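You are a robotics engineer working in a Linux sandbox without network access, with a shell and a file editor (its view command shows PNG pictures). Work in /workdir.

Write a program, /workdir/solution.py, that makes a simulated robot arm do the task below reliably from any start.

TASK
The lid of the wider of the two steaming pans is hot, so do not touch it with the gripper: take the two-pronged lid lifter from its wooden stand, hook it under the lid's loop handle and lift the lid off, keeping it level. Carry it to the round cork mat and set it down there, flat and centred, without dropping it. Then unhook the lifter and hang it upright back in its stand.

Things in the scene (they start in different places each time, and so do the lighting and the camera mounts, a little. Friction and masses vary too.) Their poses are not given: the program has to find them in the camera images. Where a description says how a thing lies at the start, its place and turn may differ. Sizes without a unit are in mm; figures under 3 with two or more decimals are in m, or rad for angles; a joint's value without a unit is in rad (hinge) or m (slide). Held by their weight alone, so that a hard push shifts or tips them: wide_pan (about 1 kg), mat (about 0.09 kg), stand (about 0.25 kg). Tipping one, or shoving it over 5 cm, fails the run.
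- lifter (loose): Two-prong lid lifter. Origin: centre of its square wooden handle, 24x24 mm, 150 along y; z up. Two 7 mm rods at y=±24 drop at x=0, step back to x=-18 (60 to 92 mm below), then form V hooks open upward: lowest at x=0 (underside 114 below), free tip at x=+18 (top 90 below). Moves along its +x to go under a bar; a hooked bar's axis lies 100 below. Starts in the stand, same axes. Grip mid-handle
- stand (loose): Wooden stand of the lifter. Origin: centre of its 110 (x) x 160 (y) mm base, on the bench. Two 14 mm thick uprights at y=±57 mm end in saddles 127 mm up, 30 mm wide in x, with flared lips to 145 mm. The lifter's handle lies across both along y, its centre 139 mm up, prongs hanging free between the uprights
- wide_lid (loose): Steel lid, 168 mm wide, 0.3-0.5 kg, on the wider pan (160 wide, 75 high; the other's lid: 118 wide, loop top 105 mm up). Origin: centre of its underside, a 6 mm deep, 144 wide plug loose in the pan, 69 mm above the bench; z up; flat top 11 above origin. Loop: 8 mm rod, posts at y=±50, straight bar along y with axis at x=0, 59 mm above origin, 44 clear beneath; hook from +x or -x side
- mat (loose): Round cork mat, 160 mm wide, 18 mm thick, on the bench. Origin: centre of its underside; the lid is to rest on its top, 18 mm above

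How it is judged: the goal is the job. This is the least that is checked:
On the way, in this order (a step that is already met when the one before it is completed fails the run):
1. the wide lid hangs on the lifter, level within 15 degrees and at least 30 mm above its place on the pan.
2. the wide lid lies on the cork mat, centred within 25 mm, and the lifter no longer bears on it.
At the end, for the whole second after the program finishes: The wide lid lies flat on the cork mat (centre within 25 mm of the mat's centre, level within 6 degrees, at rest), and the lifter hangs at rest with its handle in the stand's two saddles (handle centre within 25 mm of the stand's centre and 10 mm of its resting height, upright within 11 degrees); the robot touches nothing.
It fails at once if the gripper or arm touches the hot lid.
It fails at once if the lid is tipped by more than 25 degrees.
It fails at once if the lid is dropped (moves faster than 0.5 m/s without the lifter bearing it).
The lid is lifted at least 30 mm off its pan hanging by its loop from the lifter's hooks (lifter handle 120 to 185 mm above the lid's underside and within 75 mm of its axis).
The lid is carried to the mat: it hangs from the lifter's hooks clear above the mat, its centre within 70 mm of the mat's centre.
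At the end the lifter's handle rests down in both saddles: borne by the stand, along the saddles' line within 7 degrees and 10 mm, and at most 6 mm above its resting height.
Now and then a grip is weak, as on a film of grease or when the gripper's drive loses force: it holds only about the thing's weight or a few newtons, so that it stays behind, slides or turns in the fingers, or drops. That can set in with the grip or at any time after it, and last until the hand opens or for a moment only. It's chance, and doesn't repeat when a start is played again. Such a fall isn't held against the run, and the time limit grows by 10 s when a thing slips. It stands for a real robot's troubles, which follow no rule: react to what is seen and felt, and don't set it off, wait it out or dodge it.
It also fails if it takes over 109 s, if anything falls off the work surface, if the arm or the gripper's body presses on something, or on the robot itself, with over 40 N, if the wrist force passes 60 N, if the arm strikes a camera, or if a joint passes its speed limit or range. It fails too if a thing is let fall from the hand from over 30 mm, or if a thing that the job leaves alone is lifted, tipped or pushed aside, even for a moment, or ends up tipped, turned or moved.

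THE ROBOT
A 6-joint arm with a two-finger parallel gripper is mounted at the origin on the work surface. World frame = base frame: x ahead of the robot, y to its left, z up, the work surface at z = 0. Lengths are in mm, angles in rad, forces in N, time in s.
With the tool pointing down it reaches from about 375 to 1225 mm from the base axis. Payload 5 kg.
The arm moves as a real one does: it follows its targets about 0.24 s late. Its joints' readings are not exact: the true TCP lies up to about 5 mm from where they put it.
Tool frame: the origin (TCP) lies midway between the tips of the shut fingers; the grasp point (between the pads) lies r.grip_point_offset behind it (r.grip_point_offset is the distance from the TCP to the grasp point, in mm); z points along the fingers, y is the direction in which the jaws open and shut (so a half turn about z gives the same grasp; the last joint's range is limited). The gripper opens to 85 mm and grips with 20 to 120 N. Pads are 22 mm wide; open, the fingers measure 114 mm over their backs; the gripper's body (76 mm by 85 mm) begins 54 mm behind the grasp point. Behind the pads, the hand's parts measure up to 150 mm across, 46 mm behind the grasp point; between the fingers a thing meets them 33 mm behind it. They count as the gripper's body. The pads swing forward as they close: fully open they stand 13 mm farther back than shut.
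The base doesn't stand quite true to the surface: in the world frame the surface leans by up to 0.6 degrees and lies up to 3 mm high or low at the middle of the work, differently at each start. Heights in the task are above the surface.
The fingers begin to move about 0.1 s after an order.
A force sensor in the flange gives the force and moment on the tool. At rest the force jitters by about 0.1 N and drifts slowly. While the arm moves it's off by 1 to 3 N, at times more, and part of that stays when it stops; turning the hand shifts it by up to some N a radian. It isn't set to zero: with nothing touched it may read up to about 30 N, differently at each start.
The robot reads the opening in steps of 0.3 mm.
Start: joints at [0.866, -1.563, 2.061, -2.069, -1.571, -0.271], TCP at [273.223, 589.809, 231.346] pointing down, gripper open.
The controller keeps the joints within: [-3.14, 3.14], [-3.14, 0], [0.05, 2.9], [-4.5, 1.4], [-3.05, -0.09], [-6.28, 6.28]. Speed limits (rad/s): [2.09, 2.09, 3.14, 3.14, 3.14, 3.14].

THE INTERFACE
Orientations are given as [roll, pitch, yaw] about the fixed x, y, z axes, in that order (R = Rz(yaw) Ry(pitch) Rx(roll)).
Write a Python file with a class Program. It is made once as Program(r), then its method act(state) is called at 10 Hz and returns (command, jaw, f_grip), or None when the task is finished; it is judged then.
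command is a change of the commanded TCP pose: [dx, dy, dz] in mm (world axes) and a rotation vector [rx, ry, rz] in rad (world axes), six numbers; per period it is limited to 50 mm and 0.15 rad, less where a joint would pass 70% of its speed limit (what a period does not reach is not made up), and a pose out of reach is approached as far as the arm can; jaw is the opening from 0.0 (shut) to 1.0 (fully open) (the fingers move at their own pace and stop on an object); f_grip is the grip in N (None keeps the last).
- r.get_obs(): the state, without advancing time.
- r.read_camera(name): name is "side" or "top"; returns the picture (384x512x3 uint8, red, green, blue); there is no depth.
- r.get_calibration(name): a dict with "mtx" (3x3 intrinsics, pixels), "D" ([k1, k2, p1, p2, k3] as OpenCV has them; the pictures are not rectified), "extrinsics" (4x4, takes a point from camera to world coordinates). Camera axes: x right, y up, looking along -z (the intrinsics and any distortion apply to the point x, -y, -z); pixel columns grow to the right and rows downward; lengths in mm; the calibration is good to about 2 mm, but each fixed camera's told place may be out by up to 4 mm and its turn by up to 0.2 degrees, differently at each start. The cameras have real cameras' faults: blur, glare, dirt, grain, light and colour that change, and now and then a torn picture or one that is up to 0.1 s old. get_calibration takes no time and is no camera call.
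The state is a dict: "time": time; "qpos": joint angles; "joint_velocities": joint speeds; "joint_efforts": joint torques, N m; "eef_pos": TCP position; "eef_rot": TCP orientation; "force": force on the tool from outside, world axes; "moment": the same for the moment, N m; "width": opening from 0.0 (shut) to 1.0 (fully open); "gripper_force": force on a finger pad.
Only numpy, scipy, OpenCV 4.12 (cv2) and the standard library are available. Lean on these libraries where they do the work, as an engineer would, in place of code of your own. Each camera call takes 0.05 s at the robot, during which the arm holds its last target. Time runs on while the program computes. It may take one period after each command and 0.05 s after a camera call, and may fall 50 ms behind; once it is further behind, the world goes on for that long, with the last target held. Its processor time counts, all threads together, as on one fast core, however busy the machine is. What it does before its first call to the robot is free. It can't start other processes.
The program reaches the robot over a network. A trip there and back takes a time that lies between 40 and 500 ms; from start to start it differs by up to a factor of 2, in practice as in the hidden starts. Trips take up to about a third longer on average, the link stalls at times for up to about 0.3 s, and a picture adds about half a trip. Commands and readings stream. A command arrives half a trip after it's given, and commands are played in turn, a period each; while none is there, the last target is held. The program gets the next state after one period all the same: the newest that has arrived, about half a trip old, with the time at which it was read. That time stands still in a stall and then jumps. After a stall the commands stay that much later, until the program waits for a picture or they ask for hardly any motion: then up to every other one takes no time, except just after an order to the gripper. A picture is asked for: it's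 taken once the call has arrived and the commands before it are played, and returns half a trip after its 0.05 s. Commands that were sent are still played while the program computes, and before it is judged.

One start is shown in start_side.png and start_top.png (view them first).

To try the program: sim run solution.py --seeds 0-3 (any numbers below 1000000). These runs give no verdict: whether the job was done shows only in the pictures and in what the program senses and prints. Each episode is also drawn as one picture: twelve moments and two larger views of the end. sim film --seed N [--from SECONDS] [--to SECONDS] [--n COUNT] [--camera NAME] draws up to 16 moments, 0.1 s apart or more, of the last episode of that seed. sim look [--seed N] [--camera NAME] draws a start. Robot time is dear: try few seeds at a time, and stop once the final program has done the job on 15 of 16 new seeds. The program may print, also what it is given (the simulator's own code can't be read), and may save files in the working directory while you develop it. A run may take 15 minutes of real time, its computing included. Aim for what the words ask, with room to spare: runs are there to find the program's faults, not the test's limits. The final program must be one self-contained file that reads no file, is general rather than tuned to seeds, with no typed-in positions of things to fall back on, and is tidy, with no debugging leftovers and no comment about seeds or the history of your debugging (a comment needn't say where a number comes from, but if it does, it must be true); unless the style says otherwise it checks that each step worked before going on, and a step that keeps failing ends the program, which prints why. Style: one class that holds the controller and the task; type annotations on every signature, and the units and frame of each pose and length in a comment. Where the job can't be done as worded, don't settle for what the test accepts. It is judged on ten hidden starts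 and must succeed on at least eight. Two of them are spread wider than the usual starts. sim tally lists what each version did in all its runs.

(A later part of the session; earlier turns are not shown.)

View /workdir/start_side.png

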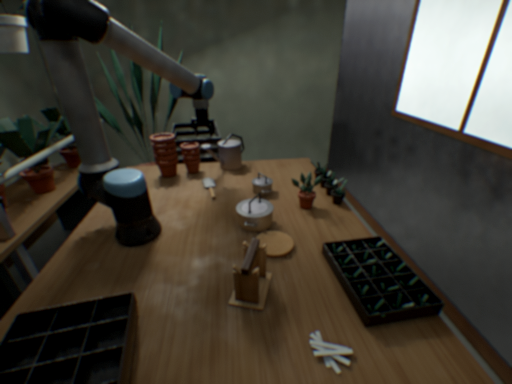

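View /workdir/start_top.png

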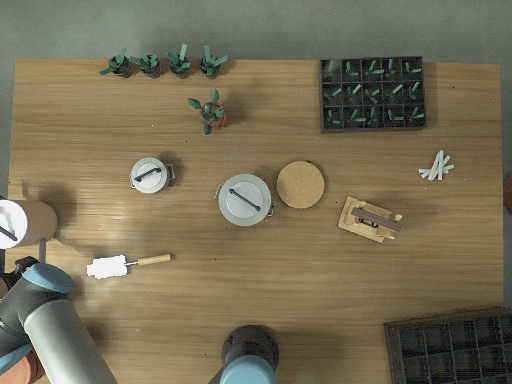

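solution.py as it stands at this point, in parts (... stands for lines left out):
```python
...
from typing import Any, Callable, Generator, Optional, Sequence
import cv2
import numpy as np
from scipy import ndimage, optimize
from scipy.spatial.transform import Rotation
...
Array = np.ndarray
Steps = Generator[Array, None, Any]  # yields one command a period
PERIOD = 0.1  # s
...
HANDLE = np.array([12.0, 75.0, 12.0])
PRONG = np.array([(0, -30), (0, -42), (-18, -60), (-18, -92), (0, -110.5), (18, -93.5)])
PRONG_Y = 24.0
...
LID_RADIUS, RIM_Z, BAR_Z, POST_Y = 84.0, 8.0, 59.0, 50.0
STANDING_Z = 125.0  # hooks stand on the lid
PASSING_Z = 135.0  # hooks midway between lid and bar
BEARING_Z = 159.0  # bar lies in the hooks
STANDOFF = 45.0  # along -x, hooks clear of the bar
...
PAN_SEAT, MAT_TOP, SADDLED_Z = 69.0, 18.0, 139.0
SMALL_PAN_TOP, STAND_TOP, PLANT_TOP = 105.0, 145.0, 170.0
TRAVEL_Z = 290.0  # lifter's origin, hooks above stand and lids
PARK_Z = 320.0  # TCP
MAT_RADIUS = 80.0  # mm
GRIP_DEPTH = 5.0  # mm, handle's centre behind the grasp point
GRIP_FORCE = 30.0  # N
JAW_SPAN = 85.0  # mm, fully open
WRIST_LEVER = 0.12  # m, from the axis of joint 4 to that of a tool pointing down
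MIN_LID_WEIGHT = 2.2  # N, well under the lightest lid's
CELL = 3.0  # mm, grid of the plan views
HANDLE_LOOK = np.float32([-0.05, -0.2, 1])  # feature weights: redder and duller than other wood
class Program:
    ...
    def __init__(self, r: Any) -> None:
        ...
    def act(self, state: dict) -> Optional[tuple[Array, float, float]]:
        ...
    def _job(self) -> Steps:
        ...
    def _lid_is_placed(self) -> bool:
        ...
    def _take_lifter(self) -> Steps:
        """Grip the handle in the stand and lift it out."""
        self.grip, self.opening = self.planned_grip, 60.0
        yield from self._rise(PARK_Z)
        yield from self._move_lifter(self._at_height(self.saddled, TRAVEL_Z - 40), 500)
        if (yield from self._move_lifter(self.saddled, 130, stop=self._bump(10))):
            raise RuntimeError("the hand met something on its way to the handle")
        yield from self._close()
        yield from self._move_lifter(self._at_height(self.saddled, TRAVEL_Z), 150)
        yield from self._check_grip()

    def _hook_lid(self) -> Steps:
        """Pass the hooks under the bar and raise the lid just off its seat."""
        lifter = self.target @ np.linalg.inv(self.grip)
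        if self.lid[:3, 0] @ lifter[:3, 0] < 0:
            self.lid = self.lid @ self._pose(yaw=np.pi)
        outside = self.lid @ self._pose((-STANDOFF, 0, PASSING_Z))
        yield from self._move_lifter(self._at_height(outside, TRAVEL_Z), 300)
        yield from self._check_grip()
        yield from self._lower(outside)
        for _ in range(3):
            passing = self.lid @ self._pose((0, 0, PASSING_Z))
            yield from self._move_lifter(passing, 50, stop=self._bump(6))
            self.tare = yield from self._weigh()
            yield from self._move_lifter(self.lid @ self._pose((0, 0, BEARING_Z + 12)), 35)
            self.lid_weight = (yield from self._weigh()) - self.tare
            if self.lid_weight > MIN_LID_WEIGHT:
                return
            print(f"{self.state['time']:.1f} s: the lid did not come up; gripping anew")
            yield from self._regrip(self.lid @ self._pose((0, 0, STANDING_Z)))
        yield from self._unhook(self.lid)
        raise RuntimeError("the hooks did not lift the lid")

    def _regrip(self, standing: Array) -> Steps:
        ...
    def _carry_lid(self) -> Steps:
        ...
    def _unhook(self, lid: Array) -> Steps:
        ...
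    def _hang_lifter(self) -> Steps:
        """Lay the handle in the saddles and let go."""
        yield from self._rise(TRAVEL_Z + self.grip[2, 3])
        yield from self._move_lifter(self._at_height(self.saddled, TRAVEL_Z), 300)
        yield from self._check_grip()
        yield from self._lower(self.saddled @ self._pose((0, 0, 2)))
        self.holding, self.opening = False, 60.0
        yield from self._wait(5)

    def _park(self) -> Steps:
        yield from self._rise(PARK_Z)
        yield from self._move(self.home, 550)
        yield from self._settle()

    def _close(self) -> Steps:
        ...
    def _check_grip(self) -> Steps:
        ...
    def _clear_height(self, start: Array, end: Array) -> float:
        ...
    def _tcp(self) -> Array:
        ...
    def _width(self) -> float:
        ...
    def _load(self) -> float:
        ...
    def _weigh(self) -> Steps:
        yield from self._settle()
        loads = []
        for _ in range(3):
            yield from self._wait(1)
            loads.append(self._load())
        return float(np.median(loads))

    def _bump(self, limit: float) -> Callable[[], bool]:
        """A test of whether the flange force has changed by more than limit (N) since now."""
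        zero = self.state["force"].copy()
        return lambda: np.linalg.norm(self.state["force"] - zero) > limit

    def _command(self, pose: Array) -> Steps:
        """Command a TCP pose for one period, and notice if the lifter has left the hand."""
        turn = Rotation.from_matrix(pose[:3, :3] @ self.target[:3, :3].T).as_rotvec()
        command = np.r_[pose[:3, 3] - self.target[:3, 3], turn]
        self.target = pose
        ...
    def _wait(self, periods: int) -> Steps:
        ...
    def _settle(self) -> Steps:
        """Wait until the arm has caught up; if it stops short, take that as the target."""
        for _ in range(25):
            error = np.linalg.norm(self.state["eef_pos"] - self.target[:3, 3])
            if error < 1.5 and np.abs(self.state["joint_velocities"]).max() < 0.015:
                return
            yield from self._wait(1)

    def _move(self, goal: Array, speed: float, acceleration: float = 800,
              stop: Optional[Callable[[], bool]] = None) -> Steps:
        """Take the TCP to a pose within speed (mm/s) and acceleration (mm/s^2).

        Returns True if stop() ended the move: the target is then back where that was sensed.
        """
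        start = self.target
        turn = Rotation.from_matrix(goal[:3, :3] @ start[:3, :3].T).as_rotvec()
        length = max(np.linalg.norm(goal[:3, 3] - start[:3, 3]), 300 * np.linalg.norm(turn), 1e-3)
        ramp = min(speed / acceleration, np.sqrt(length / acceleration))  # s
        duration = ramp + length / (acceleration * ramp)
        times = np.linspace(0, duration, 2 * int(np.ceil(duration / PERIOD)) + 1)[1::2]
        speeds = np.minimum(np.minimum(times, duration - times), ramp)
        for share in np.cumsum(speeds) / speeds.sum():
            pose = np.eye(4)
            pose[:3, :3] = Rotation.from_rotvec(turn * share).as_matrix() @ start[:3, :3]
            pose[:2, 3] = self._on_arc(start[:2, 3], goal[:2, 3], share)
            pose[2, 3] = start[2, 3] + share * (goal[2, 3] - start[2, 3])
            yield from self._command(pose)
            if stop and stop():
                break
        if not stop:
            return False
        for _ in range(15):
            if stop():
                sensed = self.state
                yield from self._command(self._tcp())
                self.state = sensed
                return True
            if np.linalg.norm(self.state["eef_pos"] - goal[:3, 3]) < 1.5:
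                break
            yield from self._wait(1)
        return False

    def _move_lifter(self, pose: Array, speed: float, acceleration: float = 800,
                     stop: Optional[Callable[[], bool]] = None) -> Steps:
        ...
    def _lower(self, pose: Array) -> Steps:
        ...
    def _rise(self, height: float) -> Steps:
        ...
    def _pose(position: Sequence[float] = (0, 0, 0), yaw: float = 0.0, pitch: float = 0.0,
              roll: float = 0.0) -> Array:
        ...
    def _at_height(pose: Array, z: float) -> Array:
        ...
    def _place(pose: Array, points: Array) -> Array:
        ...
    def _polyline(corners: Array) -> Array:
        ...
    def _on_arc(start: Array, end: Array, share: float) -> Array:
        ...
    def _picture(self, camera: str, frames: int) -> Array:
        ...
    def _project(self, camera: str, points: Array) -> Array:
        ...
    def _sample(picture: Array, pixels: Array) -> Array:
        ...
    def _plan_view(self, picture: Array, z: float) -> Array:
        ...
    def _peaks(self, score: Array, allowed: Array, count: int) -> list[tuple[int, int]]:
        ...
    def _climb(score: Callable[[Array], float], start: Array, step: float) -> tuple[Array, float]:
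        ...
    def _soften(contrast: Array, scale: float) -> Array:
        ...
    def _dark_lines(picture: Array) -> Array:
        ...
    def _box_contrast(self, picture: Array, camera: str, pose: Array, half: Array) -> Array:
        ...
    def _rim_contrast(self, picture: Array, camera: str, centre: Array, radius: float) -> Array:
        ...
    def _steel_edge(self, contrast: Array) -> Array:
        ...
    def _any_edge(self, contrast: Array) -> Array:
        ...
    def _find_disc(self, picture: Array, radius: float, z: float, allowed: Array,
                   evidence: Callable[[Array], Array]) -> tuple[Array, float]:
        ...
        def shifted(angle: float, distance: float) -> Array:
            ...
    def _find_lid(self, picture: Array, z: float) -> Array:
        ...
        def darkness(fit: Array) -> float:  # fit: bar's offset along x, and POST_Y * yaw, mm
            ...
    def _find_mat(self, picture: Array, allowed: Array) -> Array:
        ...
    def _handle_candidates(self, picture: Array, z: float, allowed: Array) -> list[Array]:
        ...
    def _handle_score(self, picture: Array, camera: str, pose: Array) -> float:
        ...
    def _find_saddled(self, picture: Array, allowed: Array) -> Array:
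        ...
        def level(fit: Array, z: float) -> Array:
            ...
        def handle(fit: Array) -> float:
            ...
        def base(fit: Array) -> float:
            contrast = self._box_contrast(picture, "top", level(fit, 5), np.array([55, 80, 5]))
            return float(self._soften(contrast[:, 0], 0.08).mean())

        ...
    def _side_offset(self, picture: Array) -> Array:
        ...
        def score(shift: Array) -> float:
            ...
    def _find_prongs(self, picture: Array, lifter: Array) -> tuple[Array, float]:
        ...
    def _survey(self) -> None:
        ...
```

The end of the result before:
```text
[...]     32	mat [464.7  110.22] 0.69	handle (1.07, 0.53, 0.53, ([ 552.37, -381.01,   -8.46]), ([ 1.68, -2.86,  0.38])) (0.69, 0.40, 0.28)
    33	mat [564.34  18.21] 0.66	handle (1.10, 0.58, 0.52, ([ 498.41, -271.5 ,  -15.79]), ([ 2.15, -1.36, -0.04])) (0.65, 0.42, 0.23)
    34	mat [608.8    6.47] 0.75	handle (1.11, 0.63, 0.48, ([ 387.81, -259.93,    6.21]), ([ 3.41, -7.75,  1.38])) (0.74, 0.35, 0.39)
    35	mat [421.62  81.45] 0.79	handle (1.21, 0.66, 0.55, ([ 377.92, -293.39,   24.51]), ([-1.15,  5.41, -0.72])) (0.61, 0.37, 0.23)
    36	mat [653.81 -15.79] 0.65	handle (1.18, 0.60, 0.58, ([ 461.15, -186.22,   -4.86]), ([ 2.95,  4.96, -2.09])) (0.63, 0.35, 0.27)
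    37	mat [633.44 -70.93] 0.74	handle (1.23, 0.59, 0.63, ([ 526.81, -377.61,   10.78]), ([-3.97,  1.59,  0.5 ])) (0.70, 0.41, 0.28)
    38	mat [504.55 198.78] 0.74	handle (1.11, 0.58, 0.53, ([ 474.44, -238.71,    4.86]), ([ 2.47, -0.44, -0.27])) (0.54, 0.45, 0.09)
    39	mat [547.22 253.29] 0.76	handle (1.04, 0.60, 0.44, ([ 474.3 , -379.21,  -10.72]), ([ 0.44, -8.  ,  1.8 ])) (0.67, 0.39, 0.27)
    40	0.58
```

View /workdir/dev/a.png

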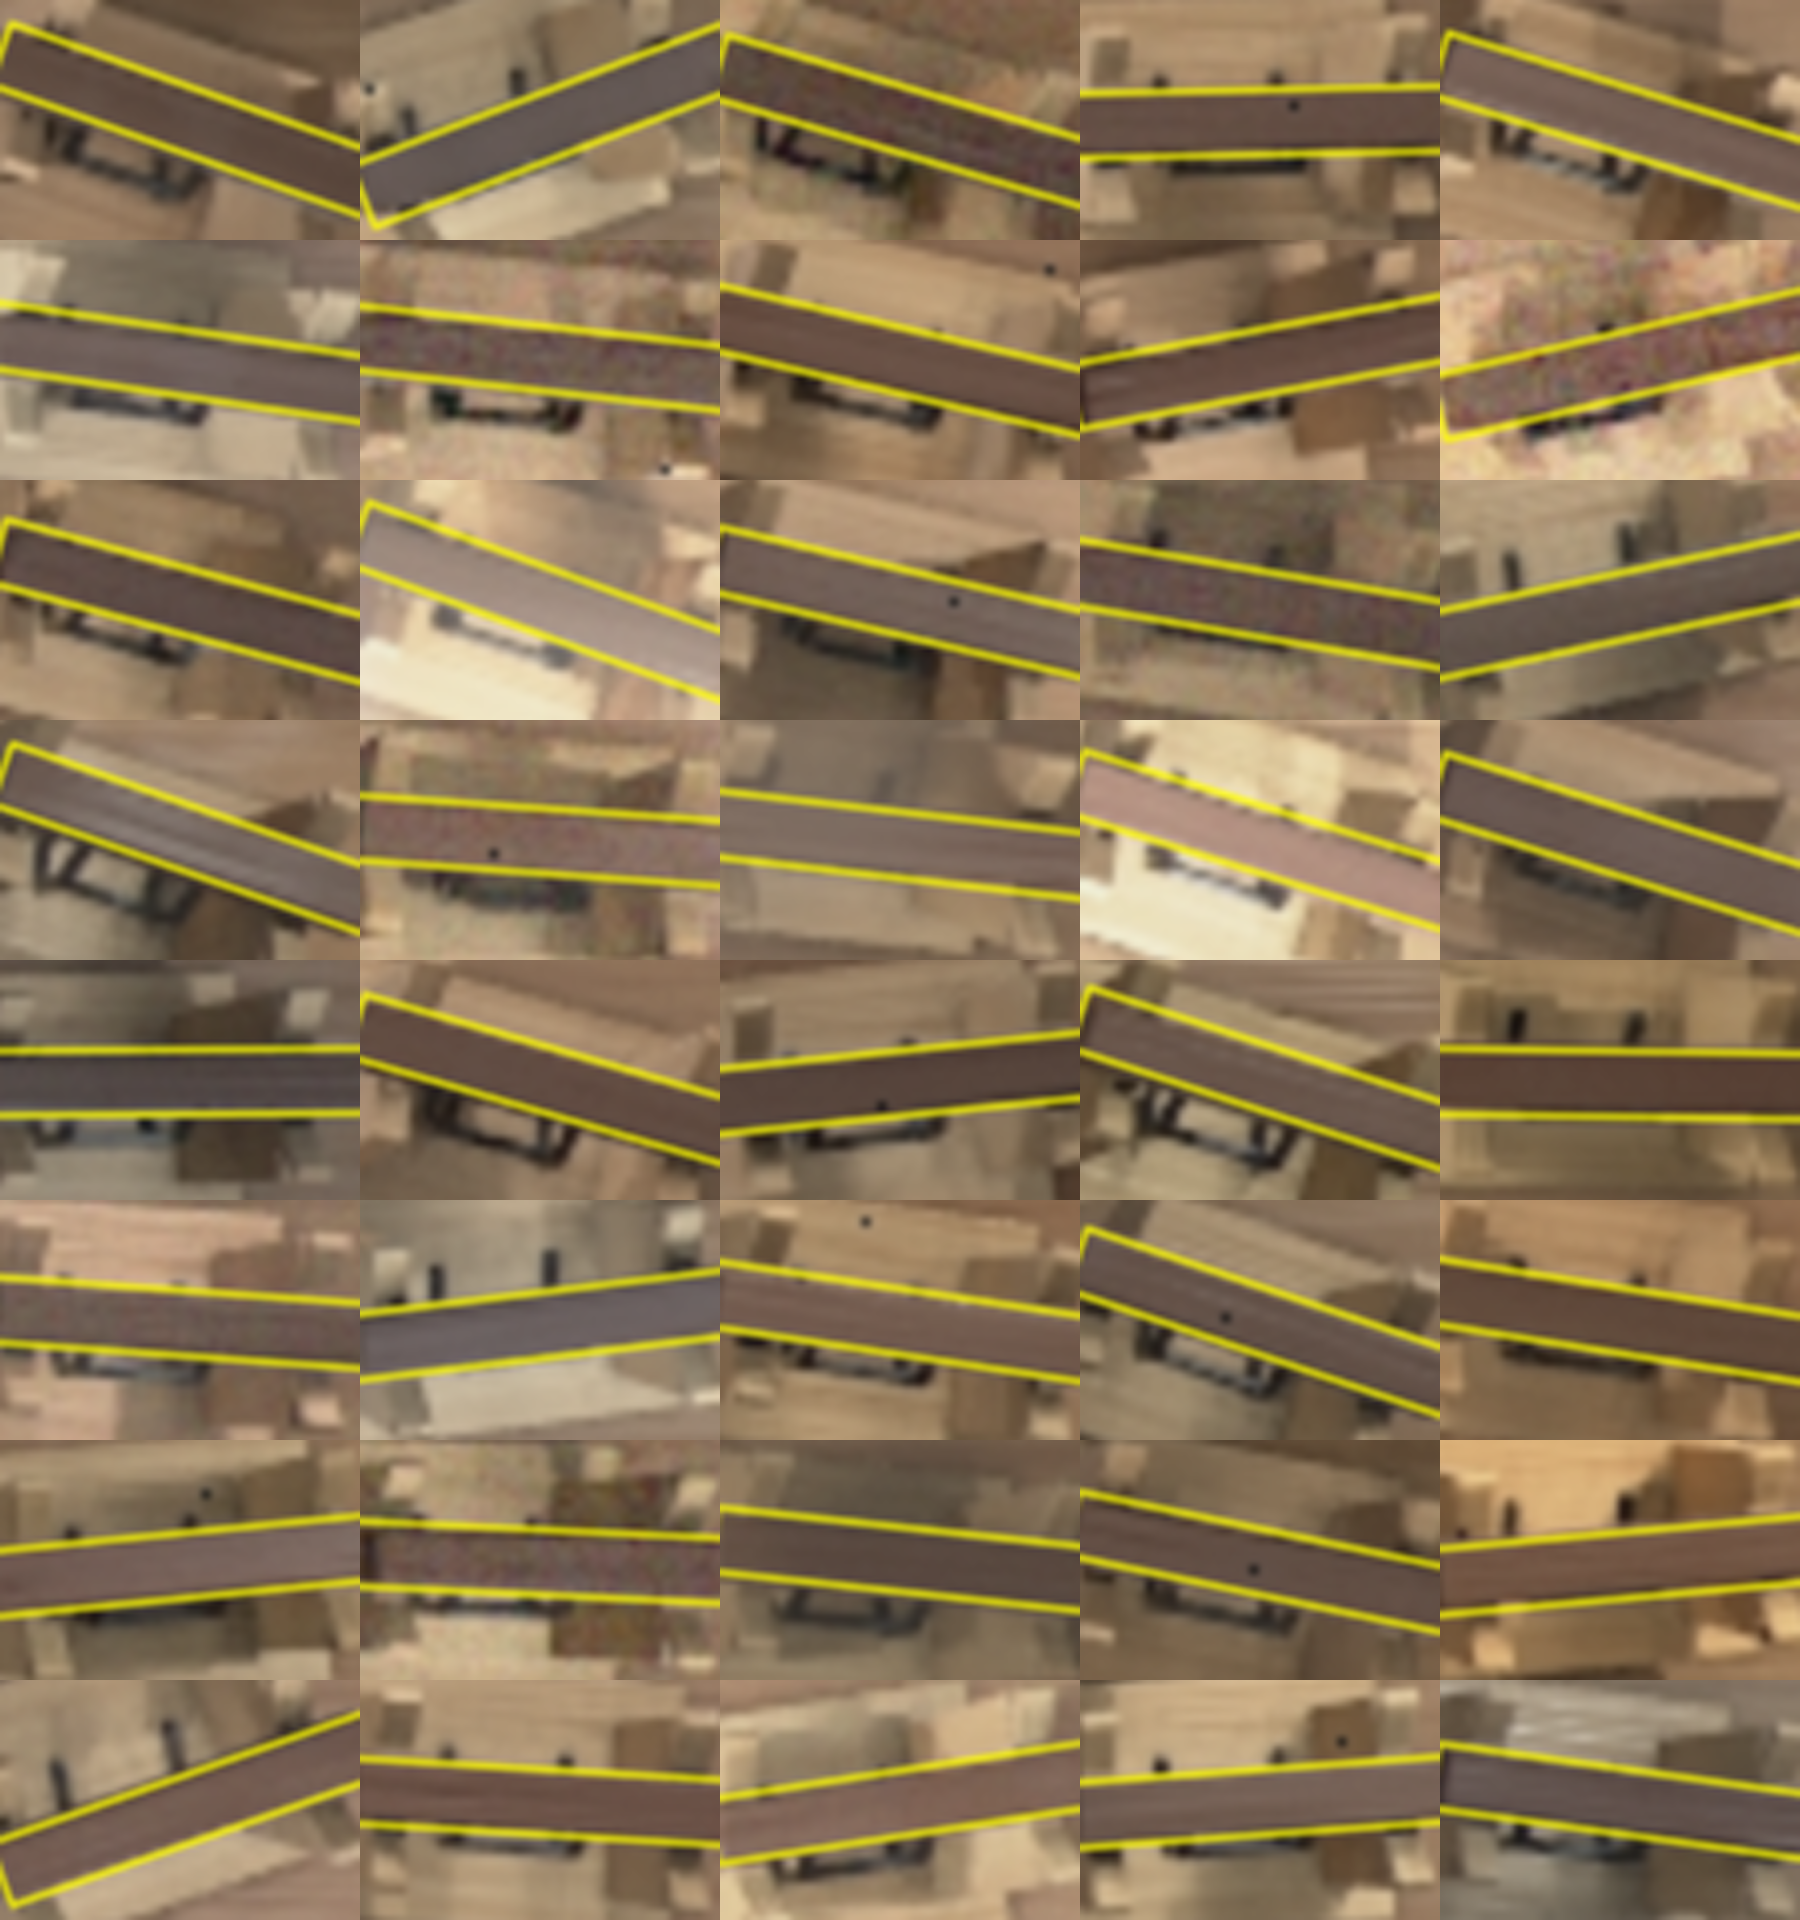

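```bash
cd /workdir; python3 - <<'E'
s=open('solution.py').read()
s=s.replace("""            return float(self._soften(contrast[:, 0], 0.08).mean())
""","""            return float(np.mean(self._soften(contrast @ BASE_LOOK, 0.03) + self._any_edge(contrast)) / 2)
""")
s=s.replace("\n\n\nclass Program","\nBASE_LOOK = np.float32([0.1, 0, -1])  # the stand is paler and yellower than the bench\n\n\nclass Program")
open('solution.py','w').write(s)
E
python3 dev/off.py 0 40 | grep -E "handle" | sed -E 's/(\.[0-9]{2})[0-9]+/\1/g; s/array//g' | nl -v0
cat > dev/wrap.py <<'E'

import os, pickle, types, time as _time
np.set_printoptions(precision=2,suppress=True,linewidth=200,legacy='1.25')
_Base=Program
class Program(_Base):
    def __init__(s,r):
        s.log=[]; s.pics=[]; s.notes=[]; s.tag=''
        def read(c):
            im=r.read_camera(c); s.pics.append(dict(cam=c,im=im,st=s.state,tag=s.tag,target=s.target,grip=s.grip)); return im
        _Base.__init__(s,types.SimpleNamespace(get_calibration=r.get_calibration,get_obs=r.get_obs,grip_point_offset=r.grip_point_offset,read_camera=read))
        k=0
        while True:
            try: s.path=f'/workdir/dev/runs/r{k}.pkl'; open(s.path,'x').close(); break
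            except FileExistsError: k+=1
        print('log',s.path)
    def dump(s): pickle.dump(dict(cal=s.cameras,log=s.log,pics=s.pics),open(s.path,'wb'))
    def act(s,st):
        g=s.script; names=[]
        while g is not None and hasattr(g,'gi_code'): names.append(g.gi_code.co_name); g=g.gi_yieldfrom
        s.tag='/'.join(n.strip('_') for n in names[1:] if n not in('_command','_wait','_move','_move_lifter'))
        s.log.append(dict(st,cmd=s.target[:3,3].copy(),tag=s.tag,opening=s.opening))
        try: out=_Base.act(s,st)
        except Exception: s.dump(); raise
        if out is None or len(s.log)%100==0: s.dump()
        return out
    def _unhook(s,lid):
        print('unhook at lid z %.1f weight %.2f t %.1f'%(lid[2,3],s.lid_weight,s.state['time']))
        yield from _Base._unhook(s,lid)
E
mkdir -p dev/runs; cat solution.py dev/wrap.py > dev/dbg.py; sim run dev/dbg.py --seeds 2-5
```

```text
     0	handle (1.15, 0.57, 0.58, ([ 489.89, -341.23,  -26.15]), ([-2.38, -4.26,  0.18])) (0.67, 0.40, 0.27)
     1	handle (1.29, 0.64, 0.64, ([ 483.2 , -331.94,   26.83]), ([-0.67, -1.28, -1.83])) (0.75, 0.51, 0.23)
     2	handle (1.22, 0.62, 0.59, ([ 486.45, -338.66,  -22.05]), ([-0.22,  3.27, -2.1 ])) (0.59, 0.30, 0.28)
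     3	handle (1.27, 0.64, 0.63, ([ 490.36, -256.7 ,    1.01]), ([ 5.17, -1.12,  1.53])) (0.62, 0.45, 0.16)
     4	handle (1.09, 0.59, 0.50, ([ 455.41, -339.67,  -22.72]), ([-0.87, -0.18, -0.97])) (0.65, 0.44, 0.20)
     5	handle (1.19, 0.58, 0.60, ([ 422.73, -323.81,  -11.4 ]), ([-2.41,  3.  ,  0.34])) (0.74, 0.38, 0.36)
     6	handle (1.27, 0.62, 0.65, ([ 537.54, -223.13,   -8.88]), ([ 1.49, -1.9 ,  1.21])) (0.70, 0.31, 0.39)
     7	handle (1.31, 0.67, 0.63, ([ 462.49, -212.19,  -17.61]), ([-1.17, -4.69,  0.73])) (0.61, 0.36, 0.25)
     8	handle (1.17, 0.58, 0.58, ([ 557.2 , -354.37,   13.35]), ([ 1.29, -1.23,  0.25])) (0.71, 0.37, 0.34)
     9	handle (1.02, 0.57, 0.45, ([ 545.77, -393.75,   16.77]), ([0.8 , 2.55, 2.38])) (0.83, 0.46, 0.36)
    10	handle (1.23, 0.61, 0.62, ([ 451.9 , -381.18,  -20.31]), ([ 3.82, -0.55, -0.25])) (0.66, 0.42, 0.24)
    11	handle (0.92, 0.45, 0.47, ([ 431.35, -212.02,  -26.77]), ([-3.62, -8.61,  1.79])) (0.54, 0.32, 0.22)
    12	handle (0.99, 0.60, 0.39, ([ 495.55, -248.81,  -17.59]), ([0.17, 2.18, 1.88])) (0.71, 0.41, 0.30)
    13	handle (1.13, 0.59, 0.54, ([ 393.29, -256.61,  -13.18]), ([ 2.21, -3.51,  0.29])) (0.76, 0.44, 0.32)
    14	handle (1.20, 0.57, 0.62, ([ 408.52, -219.93,   15.04]), ([ 6.74, -2.48,  2.52])) (0.61, 0.29, 0.31)
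    15	handle (1.07, 0.61, 0.46, ([ 562.91, -398.33,  -25.81]), ([1.69, 0.48, 0.38])) (0.68, 0.47, 0.21)
    16	handle (1.14, 0.55, 0.58, ([ 500.74, -286.5 ,   -5.81]), ([-1.83, -2.64, -1.6 ])) (0.73, 0.47, 0.25)
    17	handle (1.00, 0.48, 0.51, ([ 357.14, -376.82,   -9.13]), ([5.63, 1.18, 1.29])) (0.66, 0.40, 0.26)
    18	handle (1.14, 0.59, 0.54, ([ 443.11, -249.13,  -23.08]), ([ 0.23, -4.91, -1.29])) (0.70, 0.42, 0.27)
    19	handle (1.08, 0.59, 0.49, ([ 447.85, -249.52,  -23.37]), ([-0.12, -4.53, -0.7 ])) (0.66, 0.36, 0.30)
    20	handle (1.12, 0.55, 0.56, ([ 531.09, -385.38,    0.01]), ([3.18, 8.18, 0.93])) (0.70, 0.37, 0.33)
    21	handle (1.26, 0.69, 0.57, ([ 566.75, -224.93,  -21.63]), ([0.06, 0.42, 0.37])) (0.74, 0.40, 0.34)
    22	handle (1.38, 0.67, 0.71, ([ 504.94, -275.51,    7.08]), ([ 0.85, -6.27,  1.18])) (0.94, 0.46, 0.47)
    23	handle (1.18, 0.62, 0.55, ([ 587.5 , -294.28,  -24.29]), ([ 3.07, -2.19,  0.71])) (0.56, 0.31, 0.24)
    24	handle (1.31, 0.68, 0.62, ([ 367.67, -246.51,   -1.63]), ([ 2.  , -0.12,  0.59])) (0.67, 0.46, 0.21)
    25	handle (0.98, 0.48, 0.50, ([ 484.66, -349.15,   -5.84]), ([ 3.34,  1.52, -0.2 ])) (0.70, 0.44, 0.26)
    26	handle (1.26, 0.66, 0.59, ([ 405.73, -247.27,    8.41]), ([ 3.87, -1.4 ,  1.01])) (0.63, 0.45, 0.18)
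    27	handle (1.12, 0.57, 0.55, ([ 458.73, -280.48,  -11.6 ]), ([ 0.94, -0.88,  0.1 ])) (0.58, 0.32, 0.26)
    28	handle (1.17, 0.59, 0.58, ([ 493.95, -281.22,  -24.87]), ([ 1.69, -2.01, -0.61])) (0.62, 0.35, 0.26)
    29	handle (1.29, 0.62, 0.66, ([ 445.74, -292.53,  -12.31]), ([ 3.52,  1.8 , -0.06])) (0.74, 0.38, 0.35)
    30	handle (1.23, 0.59, 0.64, ([ 470.17, -259.22,    6.74]), ([-0.78, -3.67, -0.74])) (0.72, 0.48, 0.23)
    31	handle (1.19, 0.59, 0.59, ([ 440.4 , -406.34,   -4.04]), ([-2.57, -2.1 ,  2.15])) (0.76, 0.46, 0.29)
    32	handle (1.09, 0.53, 0.55, ([ 552.37, -381.01,   -8.46]), ([ 1.63, -4.19, -0.38])) (0.58, 0.40, 0.17)
    33	handle (1.08, 0.58, 0.49, ([ 498.41, -271.5 ,  -15.79]), ([ 4.04, -0.14,  0.24])) (0.67, 0.42, 0.25)
    34	handle (1.22, 0.63, 0.59, ([ 387.81, -259.93,    6.21]), ([ 2.38, -3.19,  0.13])) (0.66, 0.35, 0.31)
    35	handle (1.28, 0.66, 0.61, ([ 377.92, -293.39,   24.51]), ([-0.61,  4.38,  0.12])) (0.58, 0.37, 0.20)
    36	handle (1.25, 0.60, 0.65, ([ 461.15, -186.22,   -4.86]), ([ 2.88,  2.42, -1.5 ])) (0.60, 0.35, 0.25)
    37	handle (1.23, 0.59, 0.63, ([ 526.81, -377.61,   10.78]), ([-3.08,  0.77,  1.44])) (0.70, 0.41, 0.29)
    38	handle (1.20, 0.58, 0.62, ([ 474.44, -238.71,    4.86]), ([2.71, 1.11, 0.19])) (0.64, 0.41, 0.23)
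    39	handle (1.05, 0.60, 0.45, ([ 474.3 , -379.21,  -10.72]), ([ 1.31, -2.43,  1.41])) (0.71, 0.44, 0.27)
seed 2: stopped at 7.09 s: the force at the wrist passed 60 N (7.09 s, 0.51 s of it while the program computed)
  peaks (forces smoothed over 0.04 s; joint_speed as a share of its limit): {'wrist_N': 62.0, 'joint_speed': 0.42}
  printed:
    log /workdir/dev/runs/r0.pkl
    lid [519.94 140.1 ] 0.6299423575401306 [-0.87 -8.79] 0.8622775077819824
    mat [687.68 -96.58] 0.804216206073761
    side offset [-3.43 -4.42] 0.5122301578521729
    handle (1.2370303869247437, 0.6081592440605164, 0.6288711428642273, array([ 495.53, -340.95,  -21.35]), array([-0.22, -0.8 , -0.58])) (0.6596095561981201, 0.397465318441391, 0.2621442377567291)
seed 3: ran (55.3 s, 0.88 s of it while the program computed)
  peaks (forces smoothed over 0.04 s; joint_speed as a share of its limit): {'wrist_N': 21.14, 'joint_speed': 0.47}
  printed:
    log /workdir/dev/runs/r2.pkl
    lid [718.89 -25.91] 0.6115443110466003 [-0.88 14.62] 0.6814963817596436
    mat [407.87 118.26] 0.7004010677337646
    side offset [-1.35 -2.41] 0.9694594740867615
    handle (1.3224246501922607, 0.6623390316963196, 0.6600856184959412, array([ 477.58, -233.86,    5.81]), array([ 1.6 ,  0.77, -1.46])) (0.5023481249809265, 0.2738979458808899, 0.22845017910003662)
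    [(array([  9,   0, -35]), 0.47150346636772156), (array([-8,  0, 15]), 0.42157289385795593)]
    [(array([ 2,  0, 11]), 0.38739246129989624), (array([ 9,  0, 15]), 0.545529305934906)]
    unhook at lid z 21.6 weight 7.99 t 33.6
    [(array([  9,   0, -34]), 0.5254911780357361), (array([  9,   0, -33]), 0.42814990878105164)]
    lid [424.69 117.73] 0.6503049731254578 [-1.45  6.85] 0.6348981857299805
    handle (1.2574406862258911, 0.6714152693748474, 0.5860254168510437, array([ 453.4 , -205.04,   10.48]), array([  7.98, -18.37,   0.13])) (0.7815276682376862, 0.4747368097305298, 0.30679085850715637)
    Done: the lid lies on the mat and the lifter hangs in its stand.
seed 4: stopped at 6.75 s: the force at the wrist passed 60 N (6.75 s, 0.49 s of it while the program computed)
  peaks (forces smoothed over 0.04 s; joint_speed as a share of its limit): {'wrist_N': 62.09, 'joint_speed': 0.44}
  printed:
    log /workdir/dev/runs/r3.pkl
    lid [462.73 138.5 ] 0.6155795454978943 [  0.62 -12.73] 0.6905324459075928
    mat [540.33 435.37] 0.6543077230453491
    side offset [-0.47  2.89] 1.210827350616455
    handle (1.1362497806549072, 0.6189994215965271, 0.5172503590583801, array([ 465.21, -327.8 ,  -24.59]), array([-1.68,  0.16,  3.9 ])) (0.7196534872055054, 0.45571818947792053, 0.26393529772758484)
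seed 5: stopped at 6.92 s: the force at the wrist passed 60 N (6.92 s, 0.53 s of it while the program computed)
  peaks (forces smoothed over 0.04 s; joint_speed as a share of its limit): {'wrist_N': 60.92, 'joint_speed': 0.49}
  printed:
    log /workdir/dev/runs/r1.pkl
    lid [505.46  33.63] 0.6067928671836853 [0.   3.37] 0.6897168159484863
    mat [581.74 306.38] 0.7587452530860901
    side offset [-3.84  1.92] 0.8108861446380615
    handle (1.2193301320075989, 0.5897397994995117, 0.6295903325080872, array([ 406.9 , -322.05,  -11.88]), array([-2.77,  1.67,  0.32])) (0.6301700621843338, 0.4228369891643524, 0.20733307301998138)
    6.7 s: the hand met something on its way to the handle
seed 2 drawn, picture: /workdir/pics/film_6_2.png
seed 3 drawn, picture: /workdir/pics/film_6_3.png
seed 4 drawn, picture: /workdir/pics/film_6_4.png
seed 5 drawn, picture: /workdir/pics/film_6_5.png
4 run
```

```bash
cd /workdir; cat > dev/lg.py <<'E'
import pickle,sys,numpy as np
d=pickle.load(open(f'dev/runs/r{sys.argv[1]}.pkl','rb')); np.set_printoptions(precision=1,suppress=True,linewidth=200)
f0=d['log'][0]['force']; t0=d['log'][0]['joint_efforts'][3]; a,b,k=float(sys.argv[2]),float(sys.argv[3]),int(sys.argv[4])
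for l in d['log'][::k]:
    if a<=l['time']<=b: print('%.2f'%l['time'],l['tag'],l['eef_pos'],l['cmd']-l['eef_pos'],l['force']-f0,'load %.2f w %.1f g %.0f'%((t0-l['joint_efforts'][3])/.12,l['width']*85,l['gripper_force']))
E
python3 dev/lg.py 2 2 12 3
```

```text
2.30 take_lifter/rise [273.3 589.9 258. ] [-0.1 -0.1 58.2] [ 0.6 -0.7 -1.5] load -1.10 w 60.0 g 0
2.60 take_lifter [273.6 590.2 303.5] [ 15.1 -10.4  14.8] [ 0.3  0.2 -1. ] load 3.35 w 60.0 g 0
2.90 take_lifter [285.7 581.9 317. ] [ 78.3 -60.7  -7.3] [-1.4  0.4 -1.5] load 0.97 w 60.0 g 0
3.20 take_lifter [347.8 535.5 311.6] [ 121.8 -137.8  -17.1] [-0.9  0.8 -0.5] load 0.32 w 60.0 g 0
3.50 take_lifter [440.6 437.3 299.1] [  99.7 -188.7  -20.7] [-0.7 -0.6 -1.2] load -0.66 w 60.0 g 0
3.80 take_lifter [512.2 308.3 285. ] [  55.1 -216.8  -22.5] [ 0.9  2.2 -1.4] load -0.72 w 60.0 g 0
4.10 take_lifter [547.3 163.6 270.3] [   4.6 -225.5  -23.8] [ 0.7  0.1 -0.3] load -1.01 w 60.0 g 0
4.40 take_lifter [542.3  14.8 255. ] [ -34.3 -196.1  -22.1] [ 0.7 -0.2  0.1] load -1.03 w 60.0 g 0
4.70 take_lifter [ 504.8 -111.   241. ] [ -25.1 -119.7  -14.3] [-0.8 -0.1  0.5] load -0.84 w 60.0 g 0
5.00 take_lifter [ 471.2 -175.5  233. ] [  6.4 -58.3 -20.3] [-1.3 -1.  -1.6] load 0.24 w 60.0 g 0
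5.30 take_lifter [ 462.  -190.6  221.1] [ 15.6 -43.3 -44.3] [-0.9 -0.  -0.5] load 2.47 w 60.0 g 0
5.60 take_lifter [ 461.  -192.2  189.7] [ 16.6 -41.6 -48.8] [-0.9 -0.3 -1. ] load 0.77 w 60.0 g 0
5.89 take_lifter [ 461.  -192.4  155.2] [ 16.6 -41.5 -39.9] [-1.8  1.6 -0.3] load 0.39 w 60.0 g 0
6.19 take_lifter [ 460.7 -192.2  126.6] [ 16.9 -41.7 -11.3] [-0.5  0.1 -0.7] load -3.02 w 60.0 g 0
6.50 take_lifter [ 460.7 -192.2  120.5] [ 16.9 -41.7  -5.2] [-1.4  0.6  0.9] load -1.72 w 60.0 g 0
6.80 take_lifter [ 460.8 -192.2  120. ] [ 16.8 -41.6  -4.7] [-1.9  0.2  2.7] load -1.93 w 60.0 g 1
7.09 take_lifter [ 460.8 -192.2  120. ] [ 16.8 -41.6  -4.7] [-1.8  0.4  2.9] load -1.96 w 60.0 g 1
7.32 take_lifter [ 460.8 -192.3  120. ] [ 16.8 -41.6  -4.7] [-2.1  0.7  2.7] load -2.00 w 60.0 g 1
7.70 take_lifter/close/settle [ 460.8 -192.3  120. ] [ 16.8 -41.6  -4.7] [-2.1  0.4  2.9] load -1.99 w 60.0 g 1
8.00 take_lifter/close/settle [ 460.8 -192.3  120. ] [ 16.8 -41.6  -4.7] [-1.9  0.6  2.9] load -1.90 w 60.0 g 1
8.30 take_lifter/close/settle [ 460.8 -192.2  120. ] [ 16.8 -41.6  -4.7] [-2.   0.5  2.9] load -2.08 w 60.0 g 1
8.60 take_lifter/close/settle [ 460.8 -192.3  120. ] [ 16.8 -41.6  -4.7] [-2.   0.5  2.8] load -1.83 w 60.0 g 1
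8.90 take_lifter/close/settle [ 460.8 -192.2  120. ] [ 16.8 -41.6  -4.7] [-2.   0.5  2.6] load -2.01 w 60.0 g 1
9.20 take_lifter/close/settle [ 460.8 -192.3  120. ] [ 16.8 -41.6  -4.7] [-2.   0.3  2.3] load -2.02 w 60.0 g 1
9.49 take_lifter/close/settle [ 460.8 -192.2  120. ] [ 16.8 -41.6  -4.7] [-2.1  0.5  2.5] load -1.97 w 60.0 g 1
9.80 take_lifter/close/settle [ 460.8 -192.2  120. ] [ 16.8 -41.6  -4.7] [-2.   0.4  2.8] load -2.05 w 60.0 g 1
10.10 take_lifter/close [ 460.8 -192.2  120. ] [ 16.8 -41.6  -4.7] [-1.6  0.6  2.8] load -2.04 w 60.0 g 1
10.40 take_lifter/close [ 461.  -192.4  120.2] [ 16.6 -41.5  -4.9] [1.2 0.4 2.2] load -7.25 w 29.5 g 2
10.70 take_lifter/close [ 461.  -192.4  120.3] [ 16.6 -41.5  -5. ] [-1.1  0.4  4.9] load -6.37 w 23.5 g 29
10.99 take_lifter [ 460.9 -192.3  120.4] [ 16.7 -41.5  25.7] [-0.6 -0.6 -1.8] load -3.39 w 23.5 g 29
11.30 take_lifter [ 460.6 -192.   138.4] [ 17.  -41.8  52.4] [-1.1 -0.7 -5.2] load 0.87 w 23.5 g 30
11.60 take_lifter [ 460.9 -192.4  179.2] [ 16.7 -41.5  56.4] [-1.1  0.2 -3.8] load 3.01 w 23.5 g 30
11.89 take_lifter [ 461.  -192.4  222.3] [ 16.6 -41.4  44. ] [-0.6  0.3 -3.2] load 2.23 w 23.5 g 29
```

```bash
cd /workdir; python3 - <<'E'
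s=open('solution.py').read()
s=s.replace("""        length = max(np.linalg.norm(goal[:3, 3] - start[:3, 3]), 300 * np.linalg.norm(turn), 1e-3)
""","""        a, b = complex(*start[:2, 3]), complex(*goal[:2, 3])
        arc = max(abs(a), abs(b)) * abs(np.log(b / a))
        length = max(np.hypot(arc, goal[2, 3] - start[2, 3]), 300 * np.linalg.norm(turn), 1e-3)
""")
s=s.replace("""                return
            yield from self._wait(1)

    def _move(""","""                return
            yield from self._wait(1)
        self.target = self._tcp()

    def _arrive(self, goal: Array, speed: float, acceleration: float = 800) -> Steps:
        \"\"\"Move the TCP to a pose and make sure that it is there.\"\"\"
        for _ in range(2):
            yield from self._move(goal, speed, acceleration)
            yield from self._settle()
            if np.linalg.norm(self.state["eef_pos"] - goal[:3, 3]) < 2:
                return
        raise RuntimeError("the arm did not get to where it was sent")

    def _move(""")
s=s.replace("self._move_lifter(self._at_height(self.saddled, TRAVEL_Z - 40), 500)","self._arrive(self._at_height(self.saddled, TRAVEL_Z - 60) @ self.grip, 450)")
s=s.replace("self._move_lifter(self._at_height(outside, TRAVEL_Z), 300)","self._arrive(self._at_height(outside, TRAVEL_Z) @ self.grip, 300)")
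s=s.replace("self._move_lifter(self._at_height(self.saddled, TRAVEL_Z), 300)","self._arrive(self._at_height(self.saddled, TRAVEL_Z) @ self.grip, 300)")
s=s.replace("""        yield from self._move(self.home, 550)
        yield from self._settle()""","""        yield from self._arrive(self.home, 450)""")
s=s.replace("np.abs(self.state[\"joint_velocities\"]).max() < 0.015","np.abs(self.state[\"joint_velocities\"]).max() < 0.02")
open('solution.py','w').write(s)
E
cat solution.py dev/wrap.py > dev/dbg.py; sim run dev/dbg.py --seeds 2,4,6,9 | sed -E 's/(\.[0-9]{2})[0-9]+/\1/g; s/array//g'
```

```text
seed 2: ran (45.43 s, 0.98 s of it while the program computed)
  peaks (forces smoothed over 0.04 s; joint_speed as a share of its limit): {'wrist_N': 7.32, 'joint_speed': 0.33}
  printed:
    log /workdir/dev/runs/r4.pkl
    lid [519.94 140.1 ] 0.62 [-0.87 -8.79] 0.86
    mat [687.68 -96.58] 0.80
    side offset [-3.43 -4.42] 0.51
    handle (1.23, 0.60, 0.62, ([ 495.53, -340.95,  -21.35]), ([-0.22, -0.8 , -0.58])) (0.65, 0.39, 0.26)
    [(([ 6,  0, -1]), 0.54), (([5, 0, 0]), 0.31)]
    [(([2, 0, 6]), 0.48), (([-1,  0,  4]), 0.27)]
    unhook at lid z 18.9 weight 4.62 t 27.0
    [(([ 5,  0, -2]), 0.54), (([ 5,  0, -1]), 0.31)]
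    lid [693.93 -97.62] 0.67 [-1.05 -9.06] 0.60
    handle (1.29, 0.65, 0.63, ([ 500.36, -343.56,  -22.25]), ([-3.09,  0.03,  2.21])) (0.79, 0.56, 0.22)
    Done: the lid lies on the mat and the lifter hangs in its stand.
seed 4: ran (45.51 s, 0.92 s of it while the program computed)
  peaks (forces smoothed over 0.04 s; joint_speed as a share of its limit): {'wrist_N': 32.7, 'joint_speed': 0.34}
  printed:
    log /workdir/dev/runs/r5.pkl
    lid [462.73 138.5 ] 0.61 [  0.62 -12.73] 0.69
    mat [540.33 435.37] 0.65
    side offset [-0.47  2.89] 1.21
    handle (1.13, 0.61, 0.51, ([ 465.21, -327.8 ,  -24.59]), ([-1.68,  0.16,  3.9 ])) (0.71, 0.45, 0.26)
    [(([-2,  0, -3]), 0.56), (([-2,  0, -5]), 0.33)]
    [(([-4,  0, -3]), 0.45), (([-12,   0, -22]), 0.27)]
    unhook at lid z 18.7 weight 4.11 t 26.1
    [(([-3,  0, -5]), 0.56), (([-4,  0, -7]), 0.31)]
    lid [539.46 435.4 ] 0.65 [  0.37 -12.56] 0.67
    handle (1.13, 0.60, 0.53, ([ 464.45, -328.15,  -26.28]), ([-1.44, -1.26,  3.56])) (0.82, 0.56, 0.25)
    Done: the lid lies on the mat and the lifter hangs in its stand.
seed 6: ran (41.23 s, 0.96 s of it while the program computed)
  peaks (forces smoothed over 0.04 s; joint_speed as a share of its limit): {'wrist_N': 6.7, 'joint_speed': 0.33}
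  printed:
    log /workdir/dev/runs/r7.pkl
    lid [459.59 -31.5 ] 0.62 [ 0.72 10.81] 0.61
    mat [663.04 -26.87] 0.75
    side offset [2.13 5.31] 1.23
    handle (1.27, 0.59, 0.67, ([ 545.42, -227.34,   -4.52]), ([-2.05,  1.47, -2.02])) (0.65, 0.34, 0.31)
    [(([-2,  0,  3]), 0.53), (([-4,  0,  4]), 0.35)]
    [(([-3,  0,  1]), 0.51), (([-12,   0,  15]), 0.35)]
    unhook at lid z 16.5 weight 3.96 t 24.5
    [(([-2,  0,  2]), 0.54), (([-4,  0,  3]), 0.35)]
    lid [661.45 -27.  ] 0.66 [ 0.72 10.25] 0.51
    handle (1.31, 0.61, 0.69, ([ 546.56, -227.2 ,   -6.8 ]), ([-3.56,  0.66, -1.2 ])) (0.91, 0.55, 0.36)
    Done: the lid lies on the mat and the lifter hangs in its stand.
seed 9: ran (43.73 s, 0.85 s of it while the program computed)
  peaks (forces smoothed over 0.04 s; joint_speed as a share of its limit): {'wrist_N': 8.13, 'joint_speed': 0.31}
  printed:
    log /workdir/dev/runs/r6.pkl
    lid [645.05 273.54] 0.59 [-0.89  8.56] 0.45
    mat [648.84 -73.82] 0.76
    side offset [-11.06  -3.39] 1.06
    handle (1.16, 0.63, 0.53, ([ 546.48, -397.65,   13.63]), ([ 0.63, -6.78,  3.67])) (0.74, 0.46, 0.28)
    [(([11,  0,  4]), 0.42), (([12,  0,  7]), 0.26)]
    [(([7, 0, 7]), 0.41), (([6, 0, 7]), 0.25)]
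    unhook at lid z 14.4 weight 5.04 t 26.6
    [(([11,  0,  2]), 0.38), (([12,  0,  5]), 0.22)]
    lid [654.85 -73.36] 0.67 [-0.36  8.21] 0.61
    handle (1.11, 0.62, 0.49, ([ 552.43, -401.06,   14.66]), ([-4.48,  0.23,  2.73])) (0.88, 0.57, 0.31)
    Done: the lid lies on the mat and the lifter hangs in its stand.
seed 2 drawn, picture: /workdir/pics/film_10_2.png
seed 4 drawn, picture: /workdir/pics/film_10_4.png
seed 6 drawn, picture: /workdir/pics/film_10_6.png
seed 9 drawn, picture: /workdir/pics/film_10_9.png
4 run
```

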